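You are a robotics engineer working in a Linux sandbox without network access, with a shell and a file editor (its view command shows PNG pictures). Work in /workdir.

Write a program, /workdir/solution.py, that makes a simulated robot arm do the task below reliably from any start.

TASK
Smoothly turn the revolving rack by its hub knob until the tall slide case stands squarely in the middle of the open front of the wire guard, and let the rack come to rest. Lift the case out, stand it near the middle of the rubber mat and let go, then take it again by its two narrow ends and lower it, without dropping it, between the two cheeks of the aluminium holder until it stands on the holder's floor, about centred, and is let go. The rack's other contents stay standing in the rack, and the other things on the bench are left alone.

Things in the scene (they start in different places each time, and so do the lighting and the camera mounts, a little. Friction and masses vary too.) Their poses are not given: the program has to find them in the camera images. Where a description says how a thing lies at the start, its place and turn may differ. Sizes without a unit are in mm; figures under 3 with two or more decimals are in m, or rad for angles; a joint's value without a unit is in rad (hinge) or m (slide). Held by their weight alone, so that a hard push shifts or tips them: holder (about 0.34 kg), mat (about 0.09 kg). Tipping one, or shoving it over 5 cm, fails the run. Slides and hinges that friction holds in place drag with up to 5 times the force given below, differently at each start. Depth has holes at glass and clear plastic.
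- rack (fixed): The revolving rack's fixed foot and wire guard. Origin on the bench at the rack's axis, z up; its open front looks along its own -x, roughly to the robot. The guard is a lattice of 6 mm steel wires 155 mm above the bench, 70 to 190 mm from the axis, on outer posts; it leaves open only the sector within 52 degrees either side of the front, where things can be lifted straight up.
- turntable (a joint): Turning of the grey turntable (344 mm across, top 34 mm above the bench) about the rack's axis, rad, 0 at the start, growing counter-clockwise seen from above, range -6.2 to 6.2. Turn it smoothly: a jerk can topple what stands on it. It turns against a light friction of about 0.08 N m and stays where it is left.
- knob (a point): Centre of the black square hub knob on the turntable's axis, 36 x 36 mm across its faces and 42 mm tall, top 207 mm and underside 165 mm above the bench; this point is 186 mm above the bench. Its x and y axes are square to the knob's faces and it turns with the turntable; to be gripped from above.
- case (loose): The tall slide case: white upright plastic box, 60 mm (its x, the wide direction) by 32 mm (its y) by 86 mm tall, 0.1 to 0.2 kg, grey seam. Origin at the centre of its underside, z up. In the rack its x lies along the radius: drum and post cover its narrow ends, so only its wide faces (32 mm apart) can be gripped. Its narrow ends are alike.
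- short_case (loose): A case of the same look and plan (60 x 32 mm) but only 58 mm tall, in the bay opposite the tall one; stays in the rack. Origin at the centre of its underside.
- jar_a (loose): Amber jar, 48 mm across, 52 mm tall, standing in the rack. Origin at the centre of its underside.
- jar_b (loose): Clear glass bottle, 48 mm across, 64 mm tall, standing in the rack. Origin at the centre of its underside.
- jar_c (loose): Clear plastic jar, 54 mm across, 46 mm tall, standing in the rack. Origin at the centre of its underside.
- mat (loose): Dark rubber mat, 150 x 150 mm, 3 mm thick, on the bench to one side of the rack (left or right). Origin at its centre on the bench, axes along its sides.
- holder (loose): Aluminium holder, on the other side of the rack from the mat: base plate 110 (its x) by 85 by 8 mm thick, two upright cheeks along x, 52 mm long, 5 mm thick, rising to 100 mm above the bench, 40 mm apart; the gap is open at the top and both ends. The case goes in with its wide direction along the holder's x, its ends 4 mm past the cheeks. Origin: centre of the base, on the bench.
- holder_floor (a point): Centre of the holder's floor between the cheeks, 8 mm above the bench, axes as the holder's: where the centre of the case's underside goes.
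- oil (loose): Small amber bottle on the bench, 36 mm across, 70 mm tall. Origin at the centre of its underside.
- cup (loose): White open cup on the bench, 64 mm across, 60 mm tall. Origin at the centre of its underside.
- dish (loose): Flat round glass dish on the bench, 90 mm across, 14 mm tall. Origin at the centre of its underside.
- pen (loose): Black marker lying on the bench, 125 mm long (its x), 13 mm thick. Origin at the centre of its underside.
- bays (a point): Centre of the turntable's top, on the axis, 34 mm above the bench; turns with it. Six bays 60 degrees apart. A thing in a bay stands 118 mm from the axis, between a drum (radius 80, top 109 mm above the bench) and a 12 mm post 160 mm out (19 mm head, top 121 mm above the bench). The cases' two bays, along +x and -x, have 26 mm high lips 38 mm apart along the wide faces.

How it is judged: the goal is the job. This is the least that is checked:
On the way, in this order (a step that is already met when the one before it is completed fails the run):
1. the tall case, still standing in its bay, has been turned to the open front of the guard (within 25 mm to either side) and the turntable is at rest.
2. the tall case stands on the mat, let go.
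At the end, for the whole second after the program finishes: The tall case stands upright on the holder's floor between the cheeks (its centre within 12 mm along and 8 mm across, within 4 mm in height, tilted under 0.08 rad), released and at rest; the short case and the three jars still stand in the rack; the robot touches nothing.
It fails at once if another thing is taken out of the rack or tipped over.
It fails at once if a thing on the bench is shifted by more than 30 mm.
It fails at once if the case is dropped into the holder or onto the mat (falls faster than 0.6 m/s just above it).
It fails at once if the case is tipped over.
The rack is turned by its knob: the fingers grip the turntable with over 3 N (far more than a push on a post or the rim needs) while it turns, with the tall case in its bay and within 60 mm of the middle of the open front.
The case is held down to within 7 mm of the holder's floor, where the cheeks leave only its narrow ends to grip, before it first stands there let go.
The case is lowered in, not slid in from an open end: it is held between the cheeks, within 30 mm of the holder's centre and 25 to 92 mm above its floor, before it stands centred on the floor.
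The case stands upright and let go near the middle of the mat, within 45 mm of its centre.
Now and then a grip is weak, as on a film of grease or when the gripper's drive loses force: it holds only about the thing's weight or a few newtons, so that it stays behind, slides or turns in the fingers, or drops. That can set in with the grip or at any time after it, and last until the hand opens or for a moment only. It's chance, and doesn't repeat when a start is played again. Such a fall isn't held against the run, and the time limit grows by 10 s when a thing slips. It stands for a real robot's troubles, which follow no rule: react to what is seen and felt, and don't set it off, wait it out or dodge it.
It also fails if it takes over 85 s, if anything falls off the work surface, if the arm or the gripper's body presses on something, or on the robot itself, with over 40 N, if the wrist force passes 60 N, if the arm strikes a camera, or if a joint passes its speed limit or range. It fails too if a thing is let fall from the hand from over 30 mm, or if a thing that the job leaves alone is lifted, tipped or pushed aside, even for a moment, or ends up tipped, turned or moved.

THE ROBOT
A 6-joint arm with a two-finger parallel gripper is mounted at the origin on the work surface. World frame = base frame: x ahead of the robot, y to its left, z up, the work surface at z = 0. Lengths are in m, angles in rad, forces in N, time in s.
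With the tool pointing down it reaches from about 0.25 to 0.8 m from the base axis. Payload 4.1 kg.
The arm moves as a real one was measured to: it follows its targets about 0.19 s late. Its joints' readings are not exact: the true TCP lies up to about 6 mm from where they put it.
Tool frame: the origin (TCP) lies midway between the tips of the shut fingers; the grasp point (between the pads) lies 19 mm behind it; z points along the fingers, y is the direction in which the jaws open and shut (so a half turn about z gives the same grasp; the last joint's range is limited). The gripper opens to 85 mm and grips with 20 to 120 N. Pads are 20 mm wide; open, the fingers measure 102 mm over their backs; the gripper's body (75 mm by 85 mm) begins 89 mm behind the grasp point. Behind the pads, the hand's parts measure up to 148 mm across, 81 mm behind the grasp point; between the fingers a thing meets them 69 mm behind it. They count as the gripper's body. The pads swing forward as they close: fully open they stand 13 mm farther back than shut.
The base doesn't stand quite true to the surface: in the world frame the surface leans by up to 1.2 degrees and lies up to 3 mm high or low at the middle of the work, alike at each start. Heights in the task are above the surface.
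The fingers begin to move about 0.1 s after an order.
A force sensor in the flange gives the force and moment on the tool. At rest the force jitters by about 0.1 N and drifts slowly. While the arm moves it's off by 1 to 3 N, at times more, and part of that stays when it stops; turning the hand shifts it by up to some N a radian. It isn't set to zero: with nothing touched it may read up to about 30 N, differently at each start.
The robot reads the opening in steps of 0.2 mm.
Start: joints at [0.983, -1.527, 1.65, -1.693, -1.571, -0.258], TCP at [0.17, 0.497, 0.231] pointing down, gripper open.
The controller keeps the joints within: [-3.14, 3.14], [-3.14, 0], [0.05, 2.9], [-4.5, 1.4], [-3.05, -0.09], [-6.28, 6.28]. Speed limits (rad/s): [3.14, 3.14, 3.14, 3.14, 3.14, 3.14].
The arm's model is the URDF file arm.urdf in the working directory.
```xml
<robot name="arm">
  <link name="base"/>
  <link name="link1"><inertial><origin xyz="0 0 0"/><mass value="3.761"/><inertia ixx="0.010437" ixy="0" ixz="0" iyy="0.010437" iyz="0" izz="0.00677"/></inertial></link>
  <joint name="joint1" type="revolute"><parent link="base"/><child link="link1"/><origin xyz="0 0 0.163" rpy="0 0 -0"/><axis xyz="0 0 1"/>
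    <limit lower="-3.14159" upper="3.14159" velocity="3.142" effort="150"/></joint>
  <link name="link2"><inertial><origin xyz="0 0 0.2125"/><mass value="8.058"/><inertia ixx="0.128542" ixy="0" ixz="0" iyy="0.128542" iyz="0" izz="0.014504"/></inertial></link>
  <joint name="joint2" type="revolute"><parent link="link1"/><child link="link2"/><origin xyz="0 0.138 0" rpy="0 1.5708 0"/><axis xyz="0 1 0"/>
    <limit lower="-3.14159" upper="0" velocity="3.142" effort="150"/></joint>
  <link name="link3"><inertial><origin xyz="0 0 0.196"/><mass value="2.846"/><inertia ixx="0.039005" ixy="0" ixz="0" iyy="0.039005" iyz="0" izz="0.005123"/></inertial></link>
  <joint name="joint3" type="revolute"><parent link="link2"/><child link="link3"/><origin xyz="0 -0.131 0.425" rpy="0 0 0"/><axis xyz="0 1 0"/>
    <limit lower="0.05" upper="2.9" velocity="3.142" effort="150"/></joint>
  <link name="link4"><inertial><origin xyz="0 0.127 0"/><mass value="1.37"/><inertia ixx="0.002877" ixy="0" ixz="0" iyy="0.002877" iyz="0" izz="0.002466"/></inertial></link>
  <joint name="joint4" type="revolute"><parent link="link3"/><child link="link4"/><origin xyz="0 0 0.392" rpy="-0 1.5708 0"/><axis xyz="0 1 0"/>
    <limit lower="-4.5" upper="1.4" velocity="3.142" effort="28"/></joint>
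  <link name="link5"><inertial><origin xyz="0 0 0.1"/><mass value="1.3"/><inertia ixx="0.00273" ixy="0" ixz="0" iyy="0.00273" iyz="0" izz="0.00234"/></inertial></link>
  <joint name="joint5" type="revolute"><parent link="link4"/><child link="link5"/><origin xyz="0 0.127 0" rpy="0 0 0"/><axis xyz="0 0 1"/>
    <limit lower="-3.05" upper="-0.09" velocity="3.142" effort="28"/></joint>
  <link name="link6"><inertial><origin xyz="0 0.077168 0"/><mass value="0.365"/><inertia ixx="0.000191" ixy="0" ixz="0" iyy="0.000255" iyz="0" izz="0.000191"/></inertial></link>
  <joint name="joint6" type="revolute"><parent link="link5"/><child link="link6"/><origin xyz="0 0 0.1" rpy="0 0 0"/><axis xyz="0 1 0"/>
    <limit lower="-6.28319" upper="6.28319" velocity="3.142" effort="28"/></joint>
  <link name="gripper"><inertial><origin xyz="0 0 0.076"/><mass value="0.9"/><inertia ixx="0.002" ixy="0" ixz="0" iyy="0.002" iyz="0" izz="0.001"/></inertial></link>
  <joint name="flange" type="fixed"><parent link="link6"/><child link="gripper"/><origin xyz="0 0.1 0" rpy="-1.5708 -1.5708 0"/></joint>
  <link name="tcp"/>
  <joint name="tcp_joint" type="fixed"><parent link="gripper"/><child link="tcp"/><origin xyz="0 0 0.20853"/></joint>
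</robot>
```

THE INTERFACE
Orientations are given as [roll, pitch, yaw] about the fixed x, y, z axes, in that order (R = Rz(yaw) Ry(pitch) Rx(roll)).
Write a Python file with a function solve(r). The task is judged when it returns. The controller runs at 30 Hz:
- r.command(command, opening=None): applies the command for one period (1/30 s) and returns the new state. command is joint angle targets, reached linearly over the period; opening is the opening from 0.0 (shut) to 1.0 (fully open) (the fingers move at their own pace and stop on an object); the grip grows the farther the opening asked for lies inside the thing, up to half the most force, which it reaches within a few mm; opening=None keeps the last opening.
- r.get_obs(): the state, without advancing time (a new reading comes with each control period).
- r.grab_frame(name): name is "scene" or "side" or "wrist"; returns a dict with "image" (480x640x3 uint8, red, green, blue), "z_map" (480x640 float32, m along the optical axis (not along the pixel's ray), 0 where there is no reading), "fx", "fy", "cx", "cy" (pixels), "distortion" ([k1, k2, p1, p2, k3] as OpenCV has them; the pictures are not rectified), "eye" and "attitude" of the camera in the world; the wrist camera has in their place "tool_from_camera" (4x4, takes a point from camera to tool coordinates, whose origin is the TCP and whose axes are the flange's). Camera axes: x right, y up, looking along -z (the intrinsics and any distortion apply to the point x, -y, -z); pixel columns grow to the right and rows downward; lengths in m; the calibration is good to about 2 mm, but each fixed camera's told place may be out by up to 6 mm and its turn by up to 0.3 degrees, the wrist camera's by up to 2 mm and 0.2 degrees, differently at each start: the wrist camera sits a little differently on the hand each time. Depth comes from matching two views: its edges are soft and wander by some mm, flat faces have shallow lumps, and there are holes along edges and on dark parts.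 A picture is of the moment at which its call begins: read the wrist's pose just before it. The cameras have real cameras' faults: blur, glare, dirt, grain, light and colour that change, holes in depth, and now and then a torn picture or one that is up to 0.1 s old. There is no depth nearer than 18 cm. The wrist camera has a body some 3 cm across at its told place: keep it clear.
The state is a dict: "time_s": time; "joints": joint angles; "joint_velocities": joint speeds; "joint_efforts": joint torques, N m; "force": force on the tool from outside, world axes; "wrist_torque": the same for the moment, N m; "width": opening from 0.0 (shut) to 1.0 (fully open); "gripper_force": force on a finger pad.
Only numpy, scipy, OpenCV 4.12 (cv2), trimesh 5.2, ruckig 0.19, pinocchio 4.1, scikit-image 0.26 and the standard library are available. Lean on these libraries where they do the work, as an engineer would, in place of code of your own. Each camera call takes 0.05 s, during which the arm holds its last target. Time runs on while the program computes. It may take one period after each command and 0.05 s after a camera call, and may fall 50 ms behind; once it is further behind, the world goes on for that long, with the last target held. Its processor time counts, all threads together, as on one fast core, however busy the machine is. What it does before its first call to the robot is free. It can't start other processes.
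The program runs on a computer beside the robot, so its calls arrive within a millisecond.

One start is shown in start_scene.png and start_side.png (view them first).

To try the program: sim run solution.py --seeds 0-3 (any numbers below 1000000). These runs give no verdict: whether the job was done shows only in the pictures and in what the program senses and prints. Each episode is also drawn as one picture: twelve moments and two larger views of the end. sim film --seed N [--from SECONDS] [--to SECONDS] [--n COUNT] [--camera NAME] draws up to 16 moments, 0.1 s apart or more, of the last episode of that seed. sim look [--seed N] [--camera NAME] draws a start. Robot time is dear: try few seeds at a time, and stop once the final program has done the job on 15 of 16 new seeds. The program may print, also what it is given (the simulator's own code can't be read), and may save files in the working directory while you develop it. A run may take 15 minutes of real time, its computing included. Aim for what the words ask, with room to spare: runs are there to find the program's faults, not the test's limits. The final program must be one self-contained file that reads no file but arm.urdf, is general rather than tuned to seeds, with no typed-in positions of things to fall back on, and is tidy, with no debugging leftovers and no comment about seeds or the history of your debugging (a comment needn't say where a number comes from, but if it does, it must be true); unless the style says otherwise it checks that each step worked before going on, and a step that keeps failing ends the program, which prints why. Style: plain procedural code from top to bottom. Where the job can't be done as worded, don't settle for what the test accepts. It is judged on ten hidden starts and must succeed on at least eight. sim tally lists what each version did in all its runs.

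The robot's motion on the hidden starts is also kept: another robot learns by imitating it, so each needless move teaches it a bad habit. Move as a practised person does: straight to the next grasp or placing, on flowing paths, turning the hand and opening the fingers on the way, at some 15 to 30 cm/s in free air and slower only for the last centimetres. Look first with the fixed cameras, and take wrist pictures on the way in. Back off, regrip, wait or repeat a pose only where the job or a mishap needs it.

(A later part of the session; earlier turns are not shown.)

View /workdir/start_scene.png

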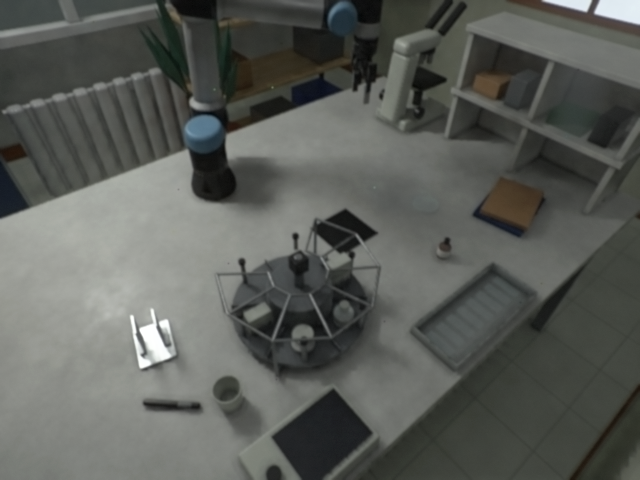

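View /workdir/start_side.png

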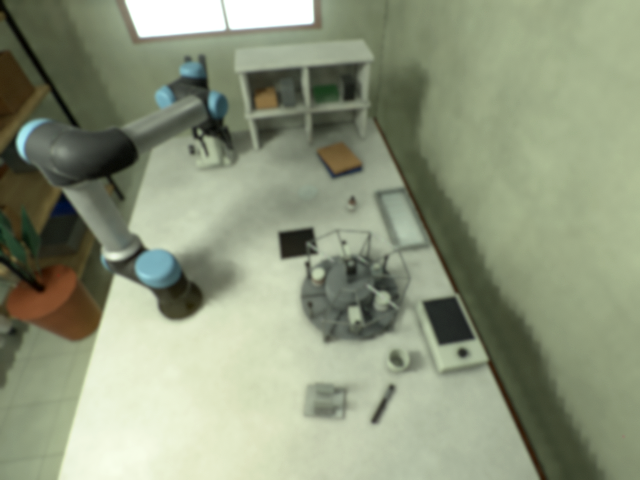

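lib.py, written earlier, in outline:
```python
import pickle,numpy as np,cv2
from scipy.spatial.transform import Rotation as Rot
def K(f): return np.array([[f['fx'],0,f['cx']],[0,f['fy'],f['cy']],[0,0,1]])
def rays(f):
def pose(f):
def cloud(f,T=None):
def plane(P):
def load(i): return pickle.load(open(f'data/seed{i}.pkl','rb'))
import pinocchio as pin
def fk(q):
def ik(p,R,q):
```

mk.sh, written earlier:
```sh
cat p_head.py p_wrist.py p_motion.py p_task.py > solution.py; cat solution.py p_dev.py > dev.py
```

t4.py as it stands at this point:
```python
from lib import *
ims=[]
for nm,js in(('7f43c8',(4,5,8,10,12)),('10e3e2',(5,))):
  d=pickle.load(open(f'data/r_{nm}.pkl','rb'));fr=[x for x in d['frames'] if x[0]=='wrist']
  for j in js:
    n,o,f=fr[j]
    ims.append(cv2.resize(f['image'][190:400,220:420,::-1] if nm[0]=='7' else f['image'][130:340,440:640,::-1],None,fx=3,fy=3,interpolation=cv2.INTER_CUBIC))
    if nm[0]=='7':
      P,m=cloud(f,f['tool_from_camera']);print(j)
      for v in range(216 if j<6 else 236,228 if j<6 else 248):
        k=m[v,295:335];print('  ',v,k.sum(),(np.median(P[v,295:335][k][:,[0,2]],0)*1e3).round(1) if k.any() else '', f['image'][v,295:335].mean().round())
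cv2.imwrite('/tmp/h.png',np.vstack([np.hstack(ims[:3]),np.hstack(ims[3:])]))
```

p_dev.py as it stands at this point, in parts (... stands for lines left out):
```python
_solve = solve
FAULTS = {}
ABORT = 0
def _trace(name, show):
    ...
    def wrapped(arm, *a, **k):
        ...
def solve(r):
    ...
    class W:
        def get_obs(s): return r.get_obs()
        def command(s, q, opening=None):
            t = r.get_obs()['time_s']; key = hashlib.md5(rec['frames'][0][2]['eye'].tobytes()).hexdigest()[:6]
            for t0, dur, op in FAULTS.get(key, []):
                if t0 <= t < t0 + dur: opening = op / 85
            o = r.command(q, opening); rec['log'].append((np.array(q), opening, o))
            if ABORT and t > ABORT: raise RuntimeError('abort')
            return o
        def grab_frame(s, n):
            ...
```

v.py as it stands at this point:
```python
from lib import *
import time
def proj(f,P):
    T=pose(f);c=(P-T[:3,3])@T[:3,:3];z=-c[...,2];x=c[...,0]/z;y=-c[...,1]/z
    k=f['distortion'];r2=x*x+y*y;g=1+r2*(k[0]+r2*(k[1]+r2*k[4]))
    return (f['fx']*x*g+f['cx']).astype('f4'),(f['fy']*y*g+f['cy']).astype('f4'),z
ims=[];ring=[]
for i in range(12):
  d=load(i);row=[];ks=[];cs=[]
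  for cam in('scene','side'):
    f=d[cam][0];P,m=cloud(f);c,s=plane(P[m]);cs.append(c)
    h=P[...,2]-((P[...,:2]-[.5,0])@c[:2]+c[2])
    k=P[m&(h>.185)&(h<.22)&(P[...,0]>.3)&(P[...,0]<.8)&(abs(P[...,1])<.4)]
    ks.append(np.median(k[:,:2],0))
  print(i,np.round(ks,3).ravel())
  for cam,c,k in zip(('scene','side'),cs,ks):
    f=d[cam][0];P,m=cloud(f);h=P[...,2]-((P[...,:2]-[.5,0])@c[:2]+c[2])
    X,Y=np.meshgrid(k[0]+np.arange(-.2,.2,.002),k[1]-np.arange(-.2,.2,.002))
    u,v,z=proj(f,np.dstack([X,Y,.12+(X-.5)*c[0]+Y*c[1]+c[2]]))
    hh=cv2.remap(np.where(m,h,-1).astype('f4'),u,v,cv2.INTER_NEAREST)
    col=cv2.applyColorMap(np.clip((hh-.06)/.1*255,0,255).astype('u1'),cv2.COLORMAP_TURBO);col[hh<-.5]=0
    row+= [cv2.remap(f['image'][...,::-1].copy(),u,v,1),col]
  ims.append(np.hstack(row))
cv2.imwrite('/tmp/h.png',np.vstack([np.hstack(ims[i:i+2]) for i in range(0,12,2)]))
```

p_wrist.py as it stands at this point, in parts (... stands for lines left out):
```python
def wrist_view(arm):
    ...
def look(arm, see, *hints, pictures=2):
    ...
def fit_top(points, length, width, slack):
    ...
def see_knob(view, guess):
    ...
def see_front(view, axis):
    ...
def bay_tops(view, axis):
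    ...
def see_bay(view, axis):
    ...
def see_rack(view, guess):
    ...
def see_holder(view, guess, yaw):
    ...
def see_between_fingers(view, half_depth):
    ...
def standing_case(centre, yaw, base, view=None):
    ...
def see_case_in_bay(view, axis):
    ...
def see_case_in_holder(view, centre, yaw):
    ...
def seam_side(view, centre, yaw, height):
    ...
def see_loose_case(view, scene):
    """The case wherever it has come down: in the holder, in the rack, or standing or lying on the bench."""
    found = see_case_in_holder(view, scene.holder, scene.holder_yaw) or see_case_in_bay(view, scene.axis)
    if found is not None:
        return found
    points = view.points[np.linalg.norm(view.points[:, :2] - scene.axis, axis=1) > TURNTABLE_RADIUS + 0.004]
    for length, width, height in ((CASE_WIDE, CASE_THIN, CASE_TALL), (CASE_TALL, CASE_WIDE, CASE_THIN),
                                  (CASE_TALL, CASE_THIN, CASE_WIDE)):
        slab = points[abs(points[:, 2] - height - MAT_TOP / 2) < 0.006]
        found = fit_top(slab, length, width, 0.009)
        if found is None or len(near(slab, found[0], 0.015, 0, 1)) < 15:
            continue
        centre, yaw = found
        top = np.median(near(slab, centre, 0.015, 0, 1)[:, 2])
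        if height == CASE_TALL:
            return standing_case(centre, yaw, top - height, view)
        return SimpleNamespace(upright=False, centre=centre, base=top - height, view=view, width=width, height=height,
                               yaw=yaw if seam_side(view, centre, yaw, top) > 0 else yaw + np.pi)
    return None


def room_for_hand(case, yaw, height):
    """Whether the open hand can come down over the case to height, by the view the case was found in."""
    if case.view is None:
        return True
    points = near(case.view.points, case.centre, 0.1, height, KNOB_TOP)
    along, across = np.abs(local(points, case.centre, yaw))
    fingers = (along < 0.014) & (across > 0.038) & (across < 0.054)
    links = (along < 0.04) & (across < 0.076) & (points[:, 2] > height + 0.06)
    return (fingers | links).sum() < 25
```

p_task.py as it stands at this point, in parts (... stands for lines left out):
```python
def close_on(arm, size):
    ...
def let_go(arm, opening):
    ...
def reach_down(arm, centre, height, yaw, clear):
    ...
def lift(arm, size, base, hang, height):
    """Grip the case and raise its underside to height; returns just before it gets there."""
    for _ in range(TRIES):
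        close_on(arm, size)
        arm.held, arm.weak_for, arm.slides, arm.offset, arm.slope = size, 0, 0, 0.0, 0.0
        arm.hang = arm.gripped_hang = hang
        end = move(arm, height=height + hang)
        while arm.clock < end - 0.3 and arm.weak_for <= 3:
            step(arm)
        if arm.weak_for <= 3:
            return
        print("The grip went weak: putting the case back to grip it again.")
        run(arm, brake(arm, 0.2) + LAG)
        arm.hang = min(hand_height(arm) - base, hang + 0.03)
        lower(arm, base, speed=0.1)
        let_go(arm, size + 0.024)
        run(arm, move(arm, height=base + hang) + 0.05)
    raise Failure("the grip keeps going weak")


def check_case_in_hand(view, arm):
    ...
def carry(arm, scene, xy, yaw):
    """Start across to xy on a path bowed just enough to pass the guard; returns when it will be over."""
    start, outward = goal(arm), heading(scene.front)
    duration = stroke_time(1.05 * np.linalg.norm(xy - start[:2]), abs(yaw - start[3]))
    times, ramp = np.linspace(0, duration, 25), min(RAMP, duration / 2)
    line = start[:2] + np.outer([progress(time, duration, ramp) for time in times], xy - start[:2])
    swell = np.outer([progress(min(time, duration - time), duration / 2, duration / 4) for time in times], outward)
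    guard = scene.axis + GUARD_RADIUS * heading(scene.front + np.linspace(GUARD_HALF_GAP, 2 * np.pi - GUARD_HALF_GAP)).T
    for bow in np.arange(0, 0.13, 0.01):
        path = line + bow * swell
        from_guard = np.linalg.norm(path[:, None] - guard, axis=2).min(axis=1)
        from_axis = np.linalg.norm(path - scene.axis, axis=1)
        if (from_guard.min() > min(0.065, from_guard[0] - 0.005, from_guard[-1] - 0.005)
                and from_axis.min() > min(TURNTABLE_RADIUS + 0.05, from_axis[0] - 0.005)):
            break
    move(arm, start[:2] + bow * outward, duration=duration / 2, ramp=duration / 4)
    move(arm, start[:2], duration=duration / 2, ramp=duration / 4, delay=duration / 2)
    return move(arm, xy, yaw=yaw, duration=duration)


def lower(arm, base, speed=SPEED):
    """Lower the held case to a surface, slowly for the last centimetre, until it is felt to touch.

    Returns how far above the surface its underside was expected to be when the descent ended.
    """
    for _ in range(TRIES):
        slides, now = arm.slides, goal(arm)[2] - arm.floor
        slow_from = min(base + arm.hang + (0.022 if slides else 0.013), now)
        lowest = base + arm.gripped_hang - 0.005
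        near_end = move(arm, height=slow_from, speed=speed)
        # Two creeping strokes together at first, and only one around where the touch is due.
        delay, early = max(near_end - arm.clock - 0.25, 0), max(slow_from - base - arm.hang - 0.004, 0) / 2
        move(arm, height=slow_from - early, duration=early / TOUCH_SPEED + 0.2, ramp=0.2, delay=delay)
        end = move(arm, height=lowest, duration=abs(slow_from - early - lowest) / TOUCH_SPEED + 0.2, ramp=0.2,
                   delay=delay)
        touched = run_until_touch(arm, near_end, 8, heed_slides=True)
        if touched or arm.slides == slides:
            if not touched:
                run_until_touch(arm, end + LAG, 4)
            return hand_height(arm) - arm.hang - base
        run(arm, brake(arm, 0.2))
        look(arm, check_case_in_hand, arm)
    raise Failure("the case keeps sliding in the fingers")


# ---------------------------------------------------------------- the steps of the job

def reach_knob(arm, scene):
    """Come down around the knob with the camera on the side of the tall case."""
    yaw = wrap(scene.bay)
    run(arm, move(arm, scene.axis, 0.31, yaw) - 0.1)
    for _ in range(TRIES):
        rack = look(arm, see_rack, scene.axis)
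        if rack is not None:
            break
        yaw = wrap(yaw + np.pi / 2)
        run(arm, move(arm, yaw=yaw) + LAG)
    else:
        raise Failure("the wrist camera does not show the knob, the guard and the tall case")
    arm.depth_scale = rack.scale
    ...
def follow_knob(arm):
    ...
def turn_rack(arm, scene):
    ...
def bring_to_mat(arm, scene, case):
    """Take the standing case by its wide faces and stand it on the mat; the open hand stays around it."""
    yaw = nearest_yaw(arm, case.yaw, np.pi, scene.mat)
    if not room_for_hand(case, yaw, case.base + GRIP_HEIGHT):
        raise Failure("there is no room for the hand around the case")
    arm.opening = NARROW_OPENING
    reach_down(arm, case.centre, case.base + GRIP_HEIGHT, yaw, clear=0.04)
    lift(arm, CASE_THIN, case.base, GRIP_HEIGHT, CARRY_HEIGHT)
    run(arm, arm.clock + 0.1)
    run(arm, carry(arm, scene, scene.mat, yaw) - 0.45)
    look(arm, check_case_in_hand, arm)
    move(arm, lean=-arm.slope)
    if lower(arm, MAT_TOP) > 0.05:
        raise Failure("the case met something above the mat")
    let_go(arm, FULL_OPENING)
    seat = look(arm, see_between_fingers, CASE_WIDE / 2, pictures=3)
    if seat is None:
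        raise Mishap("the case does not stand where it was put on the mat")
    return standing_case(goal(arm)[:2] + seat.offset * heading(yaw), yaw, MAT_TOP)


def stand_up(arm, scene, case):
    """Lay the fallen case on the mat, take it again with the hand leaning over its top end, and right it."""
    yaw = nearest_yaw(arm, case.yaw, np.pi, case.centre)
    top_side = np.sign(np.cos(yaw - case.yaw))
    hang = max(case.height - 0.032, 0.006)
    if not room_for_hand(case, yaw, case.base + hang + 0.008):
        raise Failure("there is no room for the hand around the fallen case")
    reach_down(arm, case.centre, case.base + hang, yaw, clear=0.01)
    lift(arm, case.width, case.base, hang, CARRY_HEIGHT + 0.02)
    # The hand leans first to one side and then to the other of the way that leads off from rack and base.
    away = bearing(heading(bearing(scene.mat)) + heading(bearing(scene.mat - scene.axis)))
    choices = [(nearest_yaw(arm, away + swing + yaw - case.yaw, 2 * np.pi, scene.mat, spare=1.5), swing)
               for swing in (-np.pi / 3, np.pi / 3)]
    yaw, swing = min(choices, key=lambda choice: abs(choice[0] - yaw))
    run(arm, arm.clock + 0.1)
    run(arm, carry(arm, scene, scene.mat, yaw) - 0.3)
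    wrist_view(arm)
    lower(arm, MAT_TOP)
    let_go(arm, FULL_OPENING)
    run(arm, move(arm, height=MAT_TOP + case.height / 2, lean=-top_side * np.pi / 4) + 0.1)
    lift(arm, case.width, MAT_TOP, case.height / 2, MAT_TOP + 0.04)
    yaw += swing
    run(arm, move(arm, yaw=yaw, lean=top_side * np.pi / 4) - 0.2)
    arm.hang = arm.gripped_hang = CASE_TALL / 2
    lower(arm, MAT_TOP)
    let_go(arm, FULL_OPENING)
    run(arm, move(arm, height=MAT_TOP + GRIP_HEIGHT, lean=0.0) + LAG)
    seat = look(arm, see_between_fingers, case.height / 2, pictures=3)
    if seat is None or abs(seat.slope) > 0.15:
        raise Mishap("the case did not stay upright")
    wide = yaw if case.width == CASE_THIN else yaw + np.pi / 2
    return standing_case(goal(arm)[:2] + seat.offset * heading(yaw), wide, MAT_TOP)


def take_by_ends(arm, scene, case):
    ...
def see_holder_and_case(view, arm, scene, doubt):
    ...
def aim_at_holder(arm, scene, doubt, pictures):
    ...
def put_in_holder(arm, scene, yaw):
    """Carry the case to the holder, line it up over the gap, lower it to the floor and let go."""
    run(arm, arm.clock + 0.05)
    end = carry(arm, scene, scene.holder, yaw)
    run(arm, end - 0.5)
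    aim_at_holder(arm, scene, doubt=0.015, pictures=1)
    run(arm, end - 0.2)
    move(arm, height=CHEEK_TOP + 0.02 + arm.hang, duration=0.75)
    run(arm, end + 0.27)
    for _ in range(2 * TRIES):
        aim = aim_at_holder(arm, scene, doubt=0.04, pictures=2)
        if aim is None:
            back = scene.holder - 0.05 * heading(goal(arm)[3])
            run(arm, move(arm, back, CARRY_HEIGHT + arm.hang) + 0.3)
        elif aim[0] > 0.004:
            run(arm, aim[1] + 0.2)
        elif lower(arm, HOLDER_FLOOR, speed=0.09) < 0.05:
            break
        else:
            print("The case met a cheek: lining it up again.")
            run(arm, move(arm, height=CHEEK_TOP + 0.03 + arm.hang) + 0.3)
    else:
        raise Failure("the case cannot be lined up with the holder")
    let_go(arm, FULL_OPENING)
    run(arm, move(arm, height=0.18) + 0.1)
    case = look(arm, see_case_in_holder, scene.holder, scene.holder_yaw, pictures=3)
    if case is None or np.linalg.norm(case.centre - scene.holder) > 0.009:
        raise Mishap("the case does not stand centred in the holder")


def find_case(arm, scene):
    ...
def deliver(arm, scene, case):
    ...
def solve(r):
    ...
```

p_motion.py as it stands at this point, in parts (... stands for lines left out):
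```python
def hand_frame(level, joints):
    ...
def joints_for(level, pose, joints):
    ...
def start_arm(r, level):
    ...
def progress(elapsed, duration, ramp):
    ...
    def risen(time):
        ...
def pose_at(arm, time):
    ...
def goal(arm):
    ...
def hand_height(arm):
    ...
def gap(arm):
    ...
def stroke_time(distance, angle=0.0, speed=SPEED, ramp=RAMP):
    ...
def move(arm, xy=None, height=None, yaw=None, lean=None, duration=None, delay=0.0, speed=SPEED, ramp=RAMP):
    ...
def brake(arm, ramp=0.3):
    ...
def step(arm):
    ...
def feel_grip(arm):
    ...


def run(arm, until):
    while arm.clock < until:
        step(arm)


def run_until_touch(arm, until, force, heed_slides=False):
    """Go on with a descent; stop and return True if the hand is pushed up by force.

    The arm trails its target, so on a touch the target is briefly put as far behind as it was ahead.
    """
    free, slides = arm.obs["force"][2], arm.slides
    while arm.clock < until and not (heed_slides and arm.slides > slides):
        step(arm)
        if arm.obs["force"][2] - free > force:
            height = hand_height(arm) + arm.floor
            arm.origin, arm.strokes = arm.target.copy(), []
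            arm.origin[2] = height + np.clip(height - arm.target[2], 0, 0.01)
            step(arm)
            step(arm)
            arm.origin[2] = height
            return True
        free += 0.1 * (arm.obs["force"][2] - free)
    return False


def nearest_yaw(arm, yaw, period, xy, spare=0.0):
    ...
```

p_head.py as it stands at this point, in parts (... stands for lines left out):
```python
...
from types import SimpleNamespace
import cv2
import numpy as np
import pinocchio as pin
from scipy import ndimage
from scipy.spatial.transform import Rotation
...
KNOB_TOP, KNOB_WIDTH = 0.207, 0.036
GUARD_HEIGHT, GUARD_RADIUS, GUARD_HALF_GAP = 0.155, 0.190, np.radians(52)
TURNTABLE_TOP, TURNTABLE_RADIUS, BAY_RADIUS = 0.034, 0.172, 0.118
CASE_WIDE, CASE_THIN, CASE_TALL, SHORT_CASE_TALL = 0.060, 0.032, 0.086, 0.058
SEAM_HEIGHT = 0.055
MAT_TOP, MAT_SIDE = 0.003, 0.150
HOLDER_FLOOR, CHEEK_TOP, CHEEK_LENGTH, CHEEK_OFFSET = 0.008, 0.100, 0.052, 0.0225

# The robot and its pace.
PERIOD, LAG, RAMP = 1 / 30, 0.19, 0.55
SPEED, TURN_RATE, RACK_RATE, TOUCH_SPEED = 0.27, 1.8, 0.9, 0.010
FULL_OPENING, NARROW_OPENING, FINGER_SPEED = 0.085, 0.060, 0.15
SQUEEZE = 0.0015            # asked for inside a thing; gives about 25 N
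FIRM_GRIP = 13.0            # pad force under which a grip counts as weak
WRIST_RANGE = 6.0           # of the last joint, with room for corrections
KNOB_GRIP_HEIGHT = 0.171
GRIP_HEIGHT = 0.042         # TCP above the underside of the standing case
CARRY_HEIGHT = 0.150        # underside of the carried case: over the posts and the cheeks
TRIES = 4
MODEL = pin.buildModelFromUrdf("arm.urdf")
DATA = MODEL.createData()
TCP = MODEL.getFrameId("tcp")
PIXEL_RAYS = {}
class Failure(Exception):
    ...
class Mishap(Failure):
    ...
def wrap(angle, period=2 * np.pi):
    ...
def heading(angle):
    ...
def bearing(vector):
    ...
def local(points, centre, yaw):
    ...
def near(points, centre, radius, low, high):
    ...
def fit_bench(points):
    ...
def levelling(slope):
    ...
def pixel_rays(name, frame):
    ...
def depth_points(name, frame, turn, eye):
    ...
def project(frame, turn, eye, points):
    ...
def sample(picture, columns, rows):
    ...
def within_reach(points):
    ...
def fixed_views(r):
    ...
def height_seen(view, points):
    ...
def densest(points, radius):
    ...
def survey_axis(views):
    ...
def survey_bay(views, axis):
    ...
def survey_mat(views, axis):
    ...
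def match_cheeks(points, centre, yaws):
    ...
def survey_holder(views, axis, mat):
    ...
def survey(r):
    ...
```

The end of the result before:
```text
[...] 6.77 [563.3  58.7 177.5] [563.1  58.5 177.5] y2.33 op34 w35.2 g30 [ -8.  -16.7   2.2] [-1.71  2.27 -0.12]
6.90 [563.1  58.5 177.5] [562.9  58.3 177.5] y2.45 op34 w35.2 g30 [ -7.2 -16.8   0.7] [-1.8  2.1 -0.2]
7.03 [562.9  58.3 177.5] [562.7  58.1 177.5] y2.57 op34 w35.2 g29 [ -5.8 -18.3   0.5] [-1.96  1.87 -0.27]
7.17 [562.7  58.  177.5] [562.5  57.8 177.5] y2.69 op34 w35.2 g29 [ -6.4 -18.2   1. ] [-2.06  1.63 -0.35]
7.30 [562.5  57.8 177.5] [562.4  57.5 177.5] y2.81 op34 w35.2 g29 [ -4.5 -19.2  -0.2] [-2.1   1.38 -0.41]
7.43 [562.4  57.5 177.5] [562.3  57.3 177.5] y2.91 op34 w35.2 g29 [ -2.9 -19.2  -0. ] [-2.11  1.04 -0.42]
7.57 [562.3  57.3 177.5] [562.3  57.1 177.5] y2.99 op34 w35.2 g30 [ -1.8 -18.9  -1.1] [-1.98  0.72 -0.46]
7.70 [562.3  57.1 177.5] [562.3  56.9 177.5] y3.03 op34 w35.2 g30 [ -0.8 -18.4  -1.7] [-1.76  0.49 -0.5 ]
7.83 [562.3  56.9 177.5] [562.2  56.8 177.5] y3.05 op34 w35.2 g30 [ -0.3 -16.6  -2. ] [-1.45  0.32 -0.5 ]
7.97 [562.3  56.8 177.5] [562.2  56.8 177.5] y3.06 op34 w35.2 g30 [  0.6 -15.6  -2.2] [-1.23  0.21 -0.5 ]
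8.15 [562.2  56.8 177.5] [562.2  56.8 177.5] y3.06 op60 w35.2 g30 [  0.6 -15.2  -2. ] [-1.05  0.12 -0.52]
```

```bash
cd /workdir; cat > t9.py <<'E'
import pickle,sys
exec(open('solution.py').read())
np.set_printoptions(precision=1,suppress=True,linewidth=200)
class R:
    def __init__(s,d): s.d=d
    def grab_frame(s,n): return dict(s.f) if n=='wrist' else [x for x in s.d['frames'] if x[0]==n][0][2]
    def get_obs(s): return s.o
for nm in sys.argv[1:]:
  d=pickle.load(open(f'data/r_{nm}.pkl','rb'));r=R(d);L,w=survey(r);fr=[x for x in d['frames'] if x[0]=='wrist']
  r.o,r.f=fr[0][1:];arm=start_arm(r,L);v0=wrist_view(arm);k=see_rack(v0,w.axis);arm.depth_scale=k.scale;b0=see_bay(v0,k.axis)
  r.o,r.f=fr[2][1:];v=wrist_view(arm);H=hand_frame(L,r.o['joints']);ax=H[:2,3];y=bearing(H[:,0])
  c=see_case_in_bay(v,ax);f2=see_front(v,ax);b=bearing(c.centre-ax)
  msg=f"{nm} first case-knob {wrap(b0-k.bay)*118:5.1f} | case-tool {wrap(b-y)*118:5.1f} front2-front {wrap(f2-k.front)*118:5.1f} case-front2 {wrap(b-f2)*118:5.1f} caseyaw-tool {wrap(c.yaw-y,np.pi):.3f} |"
  hs=[]
  for n,r.o,r.f in fr:
    if abs(r.o['width']*85-59)<1.5 and r.o['gripper_force']>10:
      h=see_holder(wrist_view(arm),w.holder,w.holder_yaw)
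      hs.append(None if h is None else np.r_[(h[0]-w.holder)*1e3,np.degrees(h[1]-w.holder_yaw)])
  print(msg,*hs)
E
python t9.py $(ls data | grep r_ | cut -c3-8)
```

```text
0fd887 first case-knob  -4.9 | case-tool  -0.6 front2-front   0.0 case-front2  -0.5 caseyaw-tool 0.013 | [ 8.6  0.4 11.8] [ 8.2  2.7 13. ]
10e3e2 first case-knob  -6.6 | case-tool  -5.7 front2-front   0.0 case-front2  -5.6 caseyaw-tool -0.041 | [ 4.7  1.3 -4.9] [ 4.8  2.2 -7.2] [ 4.3  1.1 -5.7] [ 5.   2.5 -6.4]
1fcf34 first case-knob  -1.3 | case-tool  -0.0 front2-front   0.0 case-front2   0.1 caseyaw-tool 0.005 | [-1.3 -0.3  5.7] [-1.4 -1.1  7. ]
38eb04 first case-knob   0.2 | case-tool   3.9 front2-front   0.0 case-front2   3.8 caseyaw-tool 0.040 | [ 8.8 26.5 14. ] [ 2.8 11.2 15.1] [ 2.5 11.9 13.7]
3acd82 first case-knob  -0.7 | case-tool   0.0 front2-front   0.0 case-front2  -0.1 caseyaw-tool 0.008 | None [2.2 0.  4.7] [3.4 0.7 5.2]
438086 first case-knob   0.5 | case-tool   2.2 front2-front   0.0 case-front2   2.0 caseyaw-tool 0.010 | [ 7.1 -4.9 -2.4] [ 6.3 -6.6 -2.7]
611f87 first case-knob   4.1 | case-tool   0.2 front2-front   1.0 case-front2  -1.0 caseyaw-tool 0.007 | [ 3.8  3.6 -1.5] [ 2.8  4.7 -2.5]
6c9d04 first case-knob  -0.7 | case-tool  -3.5 front2-front   0.0 case-front2  -3.6 caseyaw-tool -0.013 | [-1.2  6.   3.5] [-1.2  4.8  3.5]
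7f43c8 first case-knob   7.9 | case-tool   0.4 front2-front  -1.0 case-front2   1.2 caseyaw-tool 0.016 | None [1.3 1.3 1.3]
870c8e first case-knob   4.3 | case-tool   2.5 front2-front   0.0 case-front2   2.7 caseyaw-tool 0.021 | [-3.8  4.   1. ] [-4.8  2.2  2.2]
935ce3 first case-knob -11.8 | case-tool  -5.1 front2-front  -1.0 case-front2  -4.0 caseyaw-tool -0.009 | [ 5.4 -2.3  7.1] [ 5.2 -0.   8.5]
b21b0a first case-knob   1.0 | case-tool   0.7 front2-front   0.0 case-front2   0.9 caseyaw-tool 0.013 | [-1.9 -2.  -3. ] [-2.6 -4.1 -4. ]
bb23a9 first case-knob  -0.5 | case-tool   3.8 front2-front   0.0 case-front2   3.9 caseyaw-tool 0.028 | [1.2 1.3 2.3] [ 1.1 -0.6  3.9]
bee1b2 first case-knob  -0.7 | case-tool  -2.6 front2-front   0.0 case-front2  -2.8 caseyaw-tool -0.014 | [-3.6  4.5 17.4] [-4.3  4.7 17. ]
```

```bash
cd /workdir; sed -i 's/doubt=0.015/doubt=0.018/' p_task.py; python - <<'E'
s=open('p_dev.py').read()
s=s.replace("""            for t0, dur, op in FAULTS.get(key, []):
                if t0 <= t < t0 + dur: opening = op / 85
""","""            for f in list(FAULTS.get(key, [])):
                t0, dur, op = f
                if t0 <= t < t0 + dur:
                    if opening > op / 85 + .05: FAULTS[key].remove(f)
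                    else: opening = op / 85
""")
open('p_dev.py','w').write(s)
E
sh mk.sh; cp dev.py fault.py; cat >> fault.py <<'E'
FAULTS = {'b21b0a': [(9.75, 9, 31.85)], '870c8e': [(20.3, .35, 63)], 'bee1b2': [(16.6, .3, 64)], '438086': [(11.0, .3, 36)]}
E
sim run fault.py --seeds 6,8,9,10 | grep -v drawn
cat > sp.py <<'E'
from lib import *
import sys
ims=[]
for nm in sys.argv[1:]:
  d=pickle.load(open(f'data/r_{nm}.pkl','rb'));L=d['log'];t=np.array([o['time_s'] for *_,o in L]);T=np.array([fk(o['joints']) for *_,o in L]);p=T[:,:3,3]
  v=np.linalg.norm(np.gradient(p,t,axis=0),axis=1);w=abs(np.gradient(np.unwrap(np.arctan2(T[:,1,0],T[:,0,0])),t));g=np.array([o['width'] for *_,o in L])
  im=np.full((400,1900,3),255,'u1')
  for y in(.1,.2,.3):cv2.line(im,(0,int(390-y*1000)),(1500,int(390-y*1000)),(220,220,220))
  for s,c in((v*1000,(0,0,0)),(w*100,(255,0,0)),(g*100,(0,160,0)),(p[:,2]*1000,(0,0,255))):cv2.polylines(im,[np.c_[t*58,390-s].astype('i4')],0,c)
  cv2.polylines(im,[np.c_[1700-p[:,1]*380,390-p[:,0]*500].astype('i4')],0,(0,0,0));ims.append(im)
cv2.imwrite('/tmp/h.png',np.vstack(ims))
E
python sp.py 6c9d04 935ce3 38eb04
```

View /tmp/h.png

```text
seed 6: ran (28.7 s)
  peaks (forces smoothed over 0.04 s; joint_speed as a share of its limit): {'wrist_N': 17.57, 'joint_speed': 0.57}
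  printed:
      [7.4] turned, off by 0.9 mm
    The grip went weak: putting the case back to grip it again.
      [11.8] lower base 0.034 -> 9.4 hang 72
      [17.4] lower base 0.003 -> -4.1 hang 47
      [17.6] on mat
      [22.8] aim 3.7 off 0.5 slope 0.00 hang 42
      [23.5] aim 2.8 off 0.4 slope 0.00 hang 42
      [26.1] lower base 0.008 -> 0.5 hang 42
    Done: the case stands in the holder.
    REC b21b0a end time 27.4 grip dips []
seed 8: stopped at 20.80 s: the force at the wrist passed 60 N (20.8 s)
  peaks (forces smoothed over 0.04 s; joint_speed as a share of its limit): {'wrist_N': 62.39, 'joint_speed': 0.57}
  printed:
      [7.7] turned, off by 5.6 mm
      [13.5] lower base 0.003 -> 1.3 hang 42
      [13.6] on mat
      [18.8] aim 5.6 off -0.2 slope 0.00 hang 42
      [19.5] aim 1.7 off -0.3 slope 0.00 hang 42
seed 9: ran (28.75 s)
  peaks (forces smoothed over 0.04 s; joint_speed as a share of its limit): {'wrist_N': 24.53, 'joint_speed': 0.57}
  printed:
      [6.7] turned, off by -1.7 mm
      [12.7] lower base 0.003 -> 1.4 hang 42
      [12.8] on mat
    Mishap: the case slipped out of the fingers.
      [17.9] found {'upright': 1.0, 'centre': [0.34, -0.025], 'yaw': 0.12, 'base': 0.0}
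      [22.8] aim 15.1 off -1.7 slope 0.00 hang 42
      [23.6] aim 0.9 off -1.7 slope 0.00 hang 42
      [26.1] lower base 0.008 -> 0.2 hang 42
    Done: the case stands in the holder.
    REC bee1b2 end time 27.4 grip dips []
seed 10: stopped at 13.88 s: the force at the wrist passed 60 N (13.88 s)
  peaks (forces smoothed over 0.04 s; joint_speed as a share of its limit): {'wrist_N': 85.62, 'joint_speed': 0.29}
  printed:
      [7.2] turned, off by 2.0 mm
    Mishap: the case slipped out of the fingers.
      [12.2] found {'upright': 0.0, 'centre': [0.522, 0.202], 'base': -0.0, 'width': 0.032, 'height': 0.06, 'yaw': 6.258}
4 run
```

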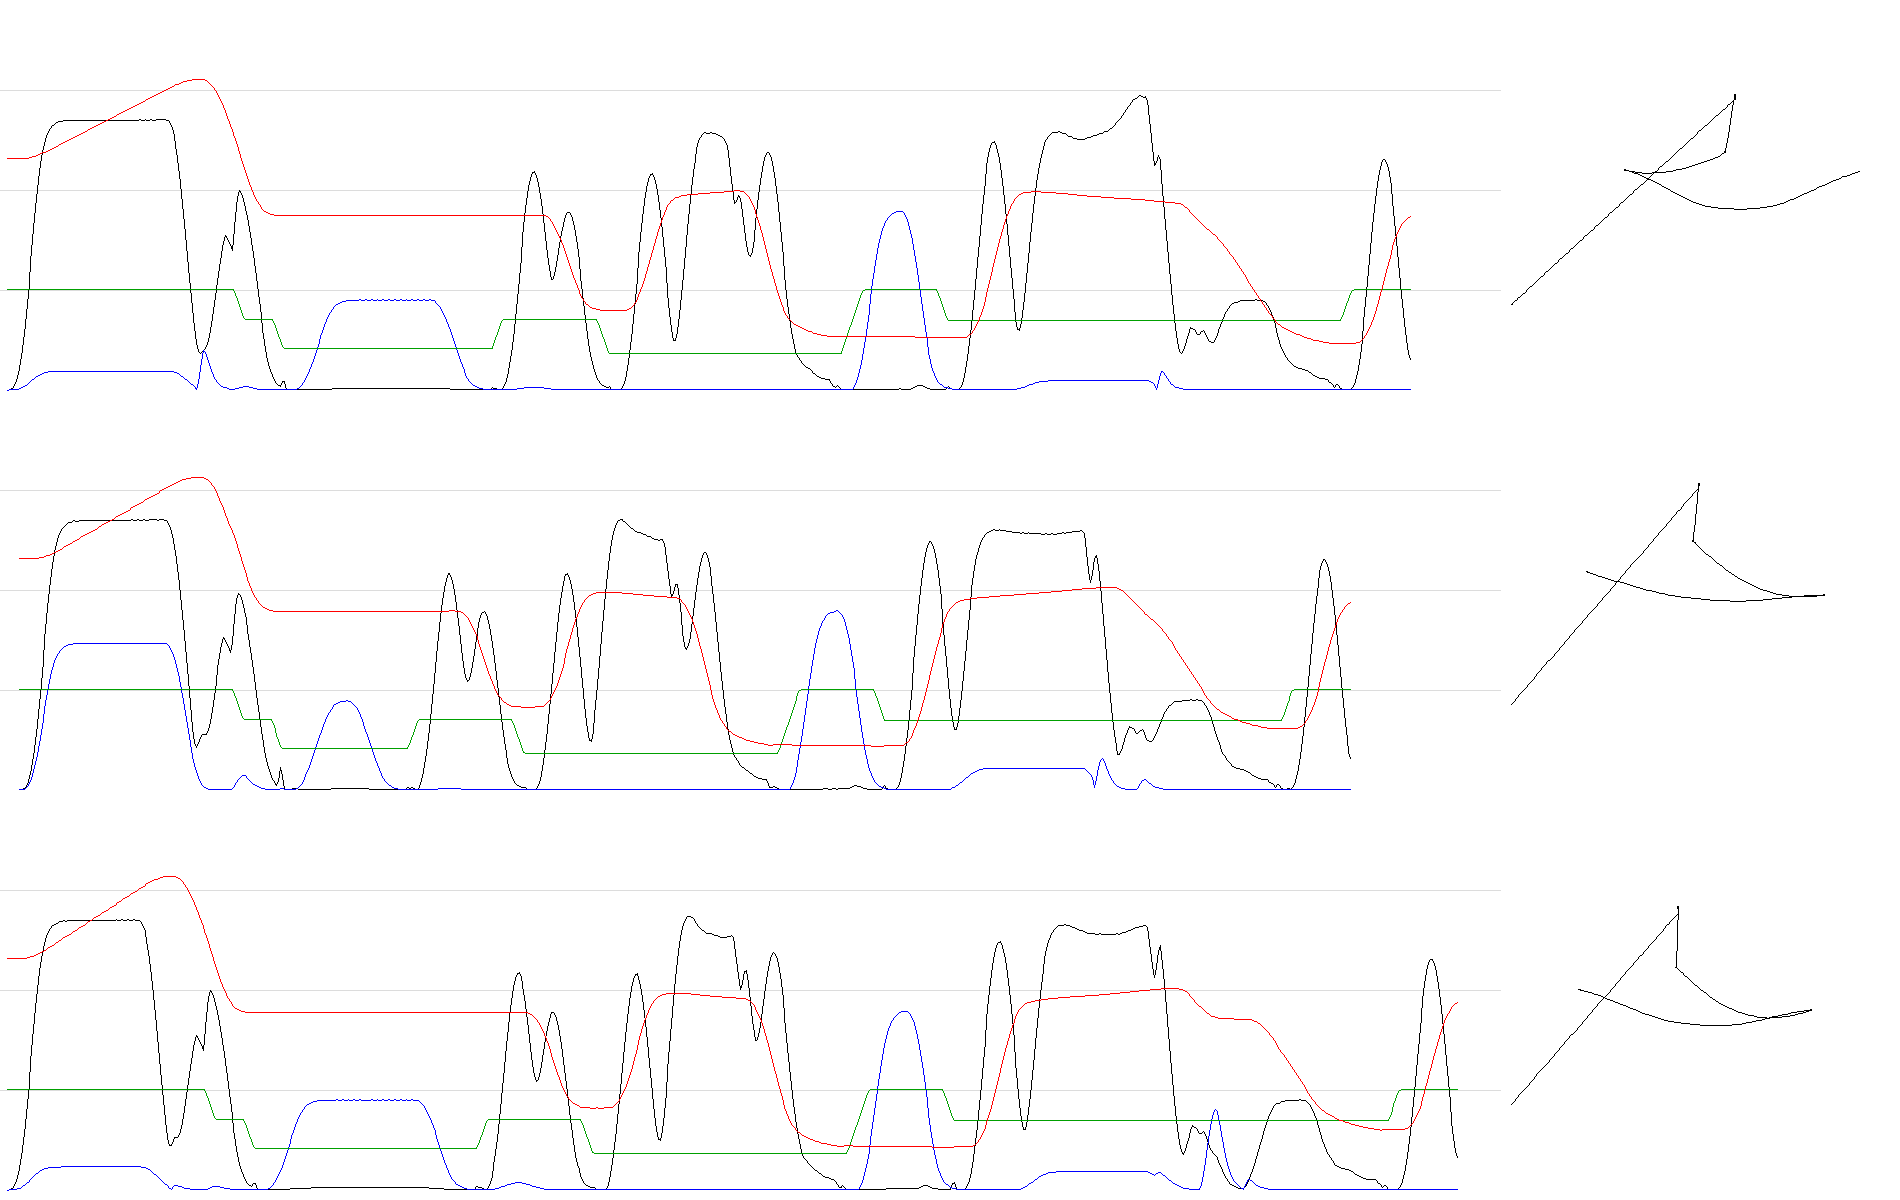

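```bash
cd /workdir; cp $(sim film --seed 10 --from 10.9 --to 13.9 --n 8 --camera wrist | cut -d' ' -f2) /tmp/a.png; cp $(sim film --seed 8 --from 20.1 --to 20.8 --n 8 --camera wrist | cut -d' ' -f2) /tmp/b.png
```

View /tmp/a.png

View /tmp/b.png

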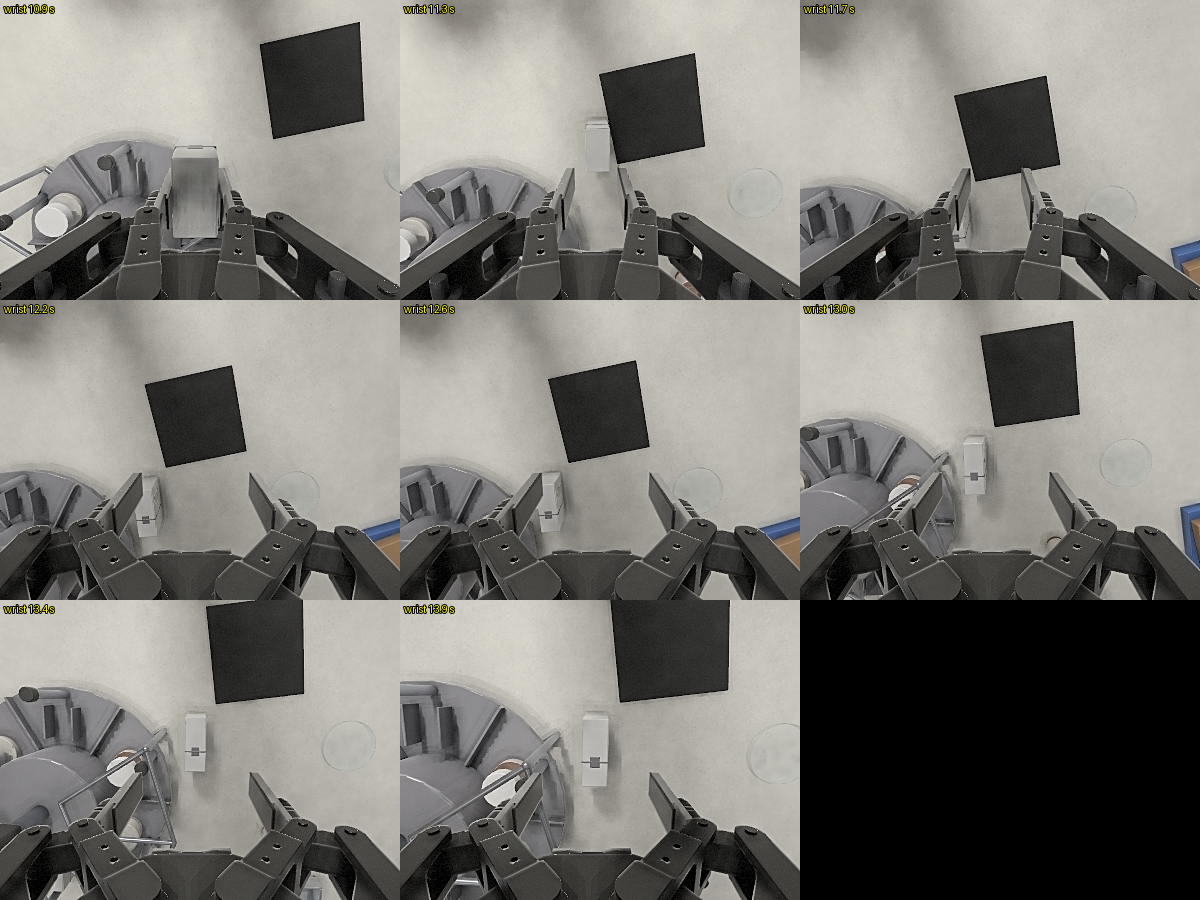

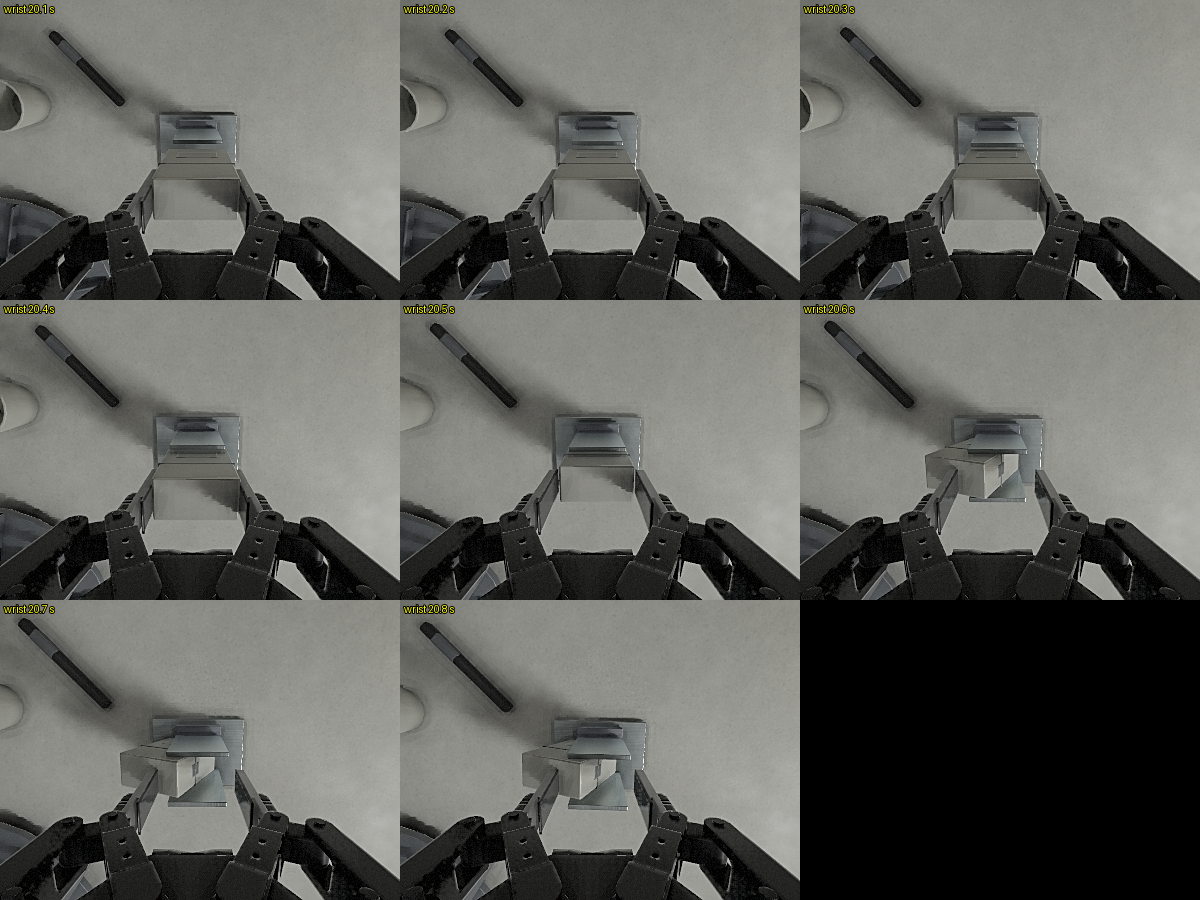

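```bash
cd /workdir; python - <<'E'
def sub(p,a,b):
    s=open(p).read();assert a in s,(p,a);open(p,'w').write(s.replace(a,b))
s=open('p_wrist.py').read()
a=s.index("def room_for_hand")
s=s[:a]+'''def guard_outline(scene):
    angles = scene.front + np.linspace(GUARD_HALF_GAP, 2 * np.pi - GUARD_HALF_GAP, 100)
    return scene.axis + GUARD_RADIUS * heading(angles).T


def room_for_hand(scene, case, yaw, height):
    """Whether the open hand can come down over the case to height, by the guard and the case's own view."""
    along, across = np.abs(local(guard_outline(scene), case.centre, yaw))
    if ((along < 0.04) & (across < 0.076)).any():
        return False
    if case.view is None:
        return True
    points = near(case.view.points, case.centre, 0.1, height, KNOB_TOP)
    along, across = np.abs(local(points, case.centre, yaw))
    fingers = (along < 0.014) & (across > 0.038) & (across < 0.054)
    links = (along < 0.04) & (across < 0.076) & (points[:, 2] > height + 0.06)
    return (fingers | links).sum() < 25

'''
s=s.replace('''    points = view.points[np.linalg.norm(view.points[:, :2] - scene.axis, axis=1) > TURNTABLE_RADIUS + 0.004]
''','''    points = view.points[view.points[:, 2] > 0.02]
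    along, across = np.abs(local(points, scene.holder, scene.holder_yaw))
    cheeks = (along < CHEEK_LENGTH / 2 + 0.004) & (abs(across - CHEEK_OFFSET) < 0.006)
    points = points[~cheeks & (np.linalg.norm(points[:, :2] - scene.axis, axis=1) > TURNTABLE_RADIUS + 0.004)]
''').replace("abs(points[:, 2] - height - MAT_TOP / 2) < 0.006","abs(points[:, 2] - height - HOLDER_FLOOR / 2) < 0.008")
open('p_wrist.py','w').write(s)
sub('p_task.py','room_for_hand(case,','room_for_hand(scene, case,')
sub('p_task.py','guard = scene.axis + GUARD_RADIUS * heading(scene.front + np.linspace(GUARD_HALF_GAP, 2 * np.pi - GUARD_HALF_GAP)).T','guard = guard_outline(scene)')
sub('p_task.py','end - 0.3 and arm.weak_for','end - 0.42 and arm.weak_for')
sub('p_task.py','    run(arm, arm.clock + 0.05)\n    end = carry','    end = carry')
sub('p_task.py','    run(arm, arm.clock + 0.1)\n    run(arm, carry(arm, scene, scene.mat, yaw) - 0.45)','    run(arm, arm.clock + 0.08)  # until it clears the post\n    run(arm, carry(arm, scene, scene.mat, yaw) - 0.45)')
sub('p_task.py','    run(arm, arm.clock + 0.1)\n    run(arm, carry(arm, scene, scene.mat, yaw) - 0.3)','    run(arm, carry(arm, scene, scene.mat, yaw) - 0.3)')
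sub('p_motion.py','''def run_until_touch(arm, until, force, heed_slides=False):
    """Go on with a descent; stop and return True if the hand is pushed up by force.
''','''def run_until_touch(arm, until, force, break_off=lambda: False):
    """Go on with a descent, unless break_off says not to; stop and return True if the hand is pushed up by force.
''')
sub('p_motion.py','''    free, slides = arm.obs["force"][2], arm.slides
    while arm.clock < until and not (heed_slides and arm.slides > slides):''','''    free = arm.obs["force"][2]
    while arm.clock < until and not break_off():''')
s=open('p_task.py').read()
a=s.index("def lower(");b=s.index("# ---------------------------------------------------------------- the steps")
s=s[:a]+'''def lower(arm, base, speed=SPEED):
    """Lower the held case to a surface, slowly for the last centimetre, until it is felt to touch.

    Returns how far above the surface its underside was expected to be when the descent ended.
    """
    def clearance():
        return hand_height(arm) - arm.hang - base

    def slipping():
        """A case that slides or falls meets the surface early, and the hand must not arrive at speed."""
        return speed > WARY_SPEED and (arm.slides > slides or (arm.weak_for > 0 and clearance() < 0.1))

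    for _ in range(TRIES):
        slides = arm.slides
        slow_from = min(base + arm.hang + (0.022 if slides else 0.013), goal(arm)[2] - arm.floor)
        lowest = base + arm.gripped_hang - 0.005
        near_end = move(arm, height=slow_from, speed=speed)
        # Two creeping strokes together at first, and only one around where the touch is due.
        delay, early = max(near_end - arm.clock - 0.25, 0), max(slow_from - base - arm.hang - 0.004, 0) / 2
        move(arm, height=slow_from - early, duration=early / TOUCH_SPEED + 0.2, ramp=0.2, delay=delay)
        end = move(arm, height=lowest, duration=abs(slow_from - early - lowest) / TOUCH_SPEED + 0.2, ramp=0.2,
                   delay=delay)
        if run_until_touch(arm, near_end, 8, slipping):
            return clearance()
        if arm.clock >= near_end:
            run_until_touch(arm, end + LAG, 4)
            return clearance()
        run(arm, brake(arm, 0.15) + LAG)
        look(arm, check_case_in_hand, arm)
        if arm.weak_for:
            speed = WARY_SPEED
    raise Failure("the case keeps sliding in the fingers")


'''+s[b:]
s=s.replace("lower(arm, base, speed=0.1)","lower(arm, base, speed=WARY_SPEED)")
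open('p_task.py','w').write(s)
sub('p_head.py','SPEED, TURN_RATE, RACK_RATE, TOUCH_SPEED = 0.27, 1.8, 0.9, 0.010','SPEED, WARY_SPEED, TOUCH_SPEED = 0.27, 0.03, 0.010\nTURN_RATE, RACK_RATE = 1.8, 0.9')
E
sh mk.sh; cp dev.py fault.py; cat >> fault.py <<'E'
FAULTS = {'b21b0a': [(19.9, .3, 63)], '870c8e': [(20.2, .35, 63)], 'bb23a9': [(11.05, .3, 36)], '0fd887': [(12.75, .3, 36)]}
E
sim run fault.py --seeds 6,8,1,7 | grep -v drawn
```

```text
seed 6: ran (31.72 s)
  peaks (forces smoothed over 0.04 s; joint_speed as a share of its limit): {'wrist_N': 17.89, 'joint_speed': 0.57}
  printed:
      [7.4] turned, off by 0.9 mm
      [13.3] lower base 0.003 -> 0.8 hang 42
      [13.5] on mat
      [18.5] aim 4.2 off 0.4 slope 0.00 hang 42
      [19.2] aim 2.5 off 0.4 slope 0.00 hang 42
    Mishap: the case slipped out of the fingers.
      [21.6] found {'upright': 1.0, 'centre': [0.555, -0.365], 'yaw': 2.877, 'base': 0.0}
      [25.7] aim 1.4 off 1.5 slope 0.00 hang 42
      [26.4] aim 0.4 off 1.5 slope 0.00 hang 42
      [29.1] lower base 0.008 -> -0.3 hang 42
    Done: the case stands in the holder.
    REC b21b0a end time 30.4 grip dips []
seed 8: stopped at 20.67 s: the force at the wrist passed 60 N (20.67 s)
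  peaks (forces smoothed over 0.04 s; joint_speed as a share of its limit): {'wrist_N': 60.72, 'joint_speed': 0.57}
  printed:
      [7.7] turned, off by 5.6 mm
      [13.3] lower base 0.003 -> 1.3 hang 42
      [13.5] on mat
      [18.4] aim 5.6 off -0.4 slope 0.00 hang 42
      [19.2] aim 1.6 off -0.2 slope 0.00 hang 42
seed 1: ran (30.13 s)
  peaks (forces smoothed over 0.04 s; joint_speed as a share of its limit): {'wrist_N': 9.4, 'joint_speed': 0.57}
  printed:
      [7.6] turned, off by 3.9 mm
    Mishap: the case slipped out of the fingers.
      [12.3] found {'upright': 1.0, 'centre': [0.358, 0.089], 'yaw': 2.699, 'base': -0.0}
      [19.1] lower base 0.003 -> -4.7 hang 42
      [19.3] on mat
      [24.2] aim 1.0 off -0.4 slope 0.00 hang 42
      [25.0] aim 2.0 off -0.2 slope 0.00 hang 42
      [27.5] lower base 0.008 -> 0.7 hang 42
    Done: the case stands in the holder.
    REC bb23a9 end time 28.8 grip dips []
seed 7: ran (40.33 s)
  peaks (forces smoothed over 0.04 s; joint_speed as a share of its limit): {'wrist_N': 12.82, 'joint_speed': 0.63}
  printed:
      [8.3] turned, off by -0.1 mm
    Mishap: the case slipped out of the fingers.
      [14.6] found {'upright': 0.0, 'centre': [0.419, -0.52], 'base': 0.0, 'width': 0.06, 'height': 0.032, 'yaw': 4.725}
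      [21.5] lower base 0.003 -> 0.1 hang 6
      [28.6] lower base 0.003 -> -2.9 hang 43
      [34.4] aim 10.2 off -0.5 slope 0.00 hang 42
      [35.2] aim 2.2 off -0.4 slope 0.00 hang 42
      [37.7] lower base 0.008 -> 0.6 hang 42
    Done: the case stands in the holder.
    REC 0fd887 end time 39.0 grip dips []
4 run
```

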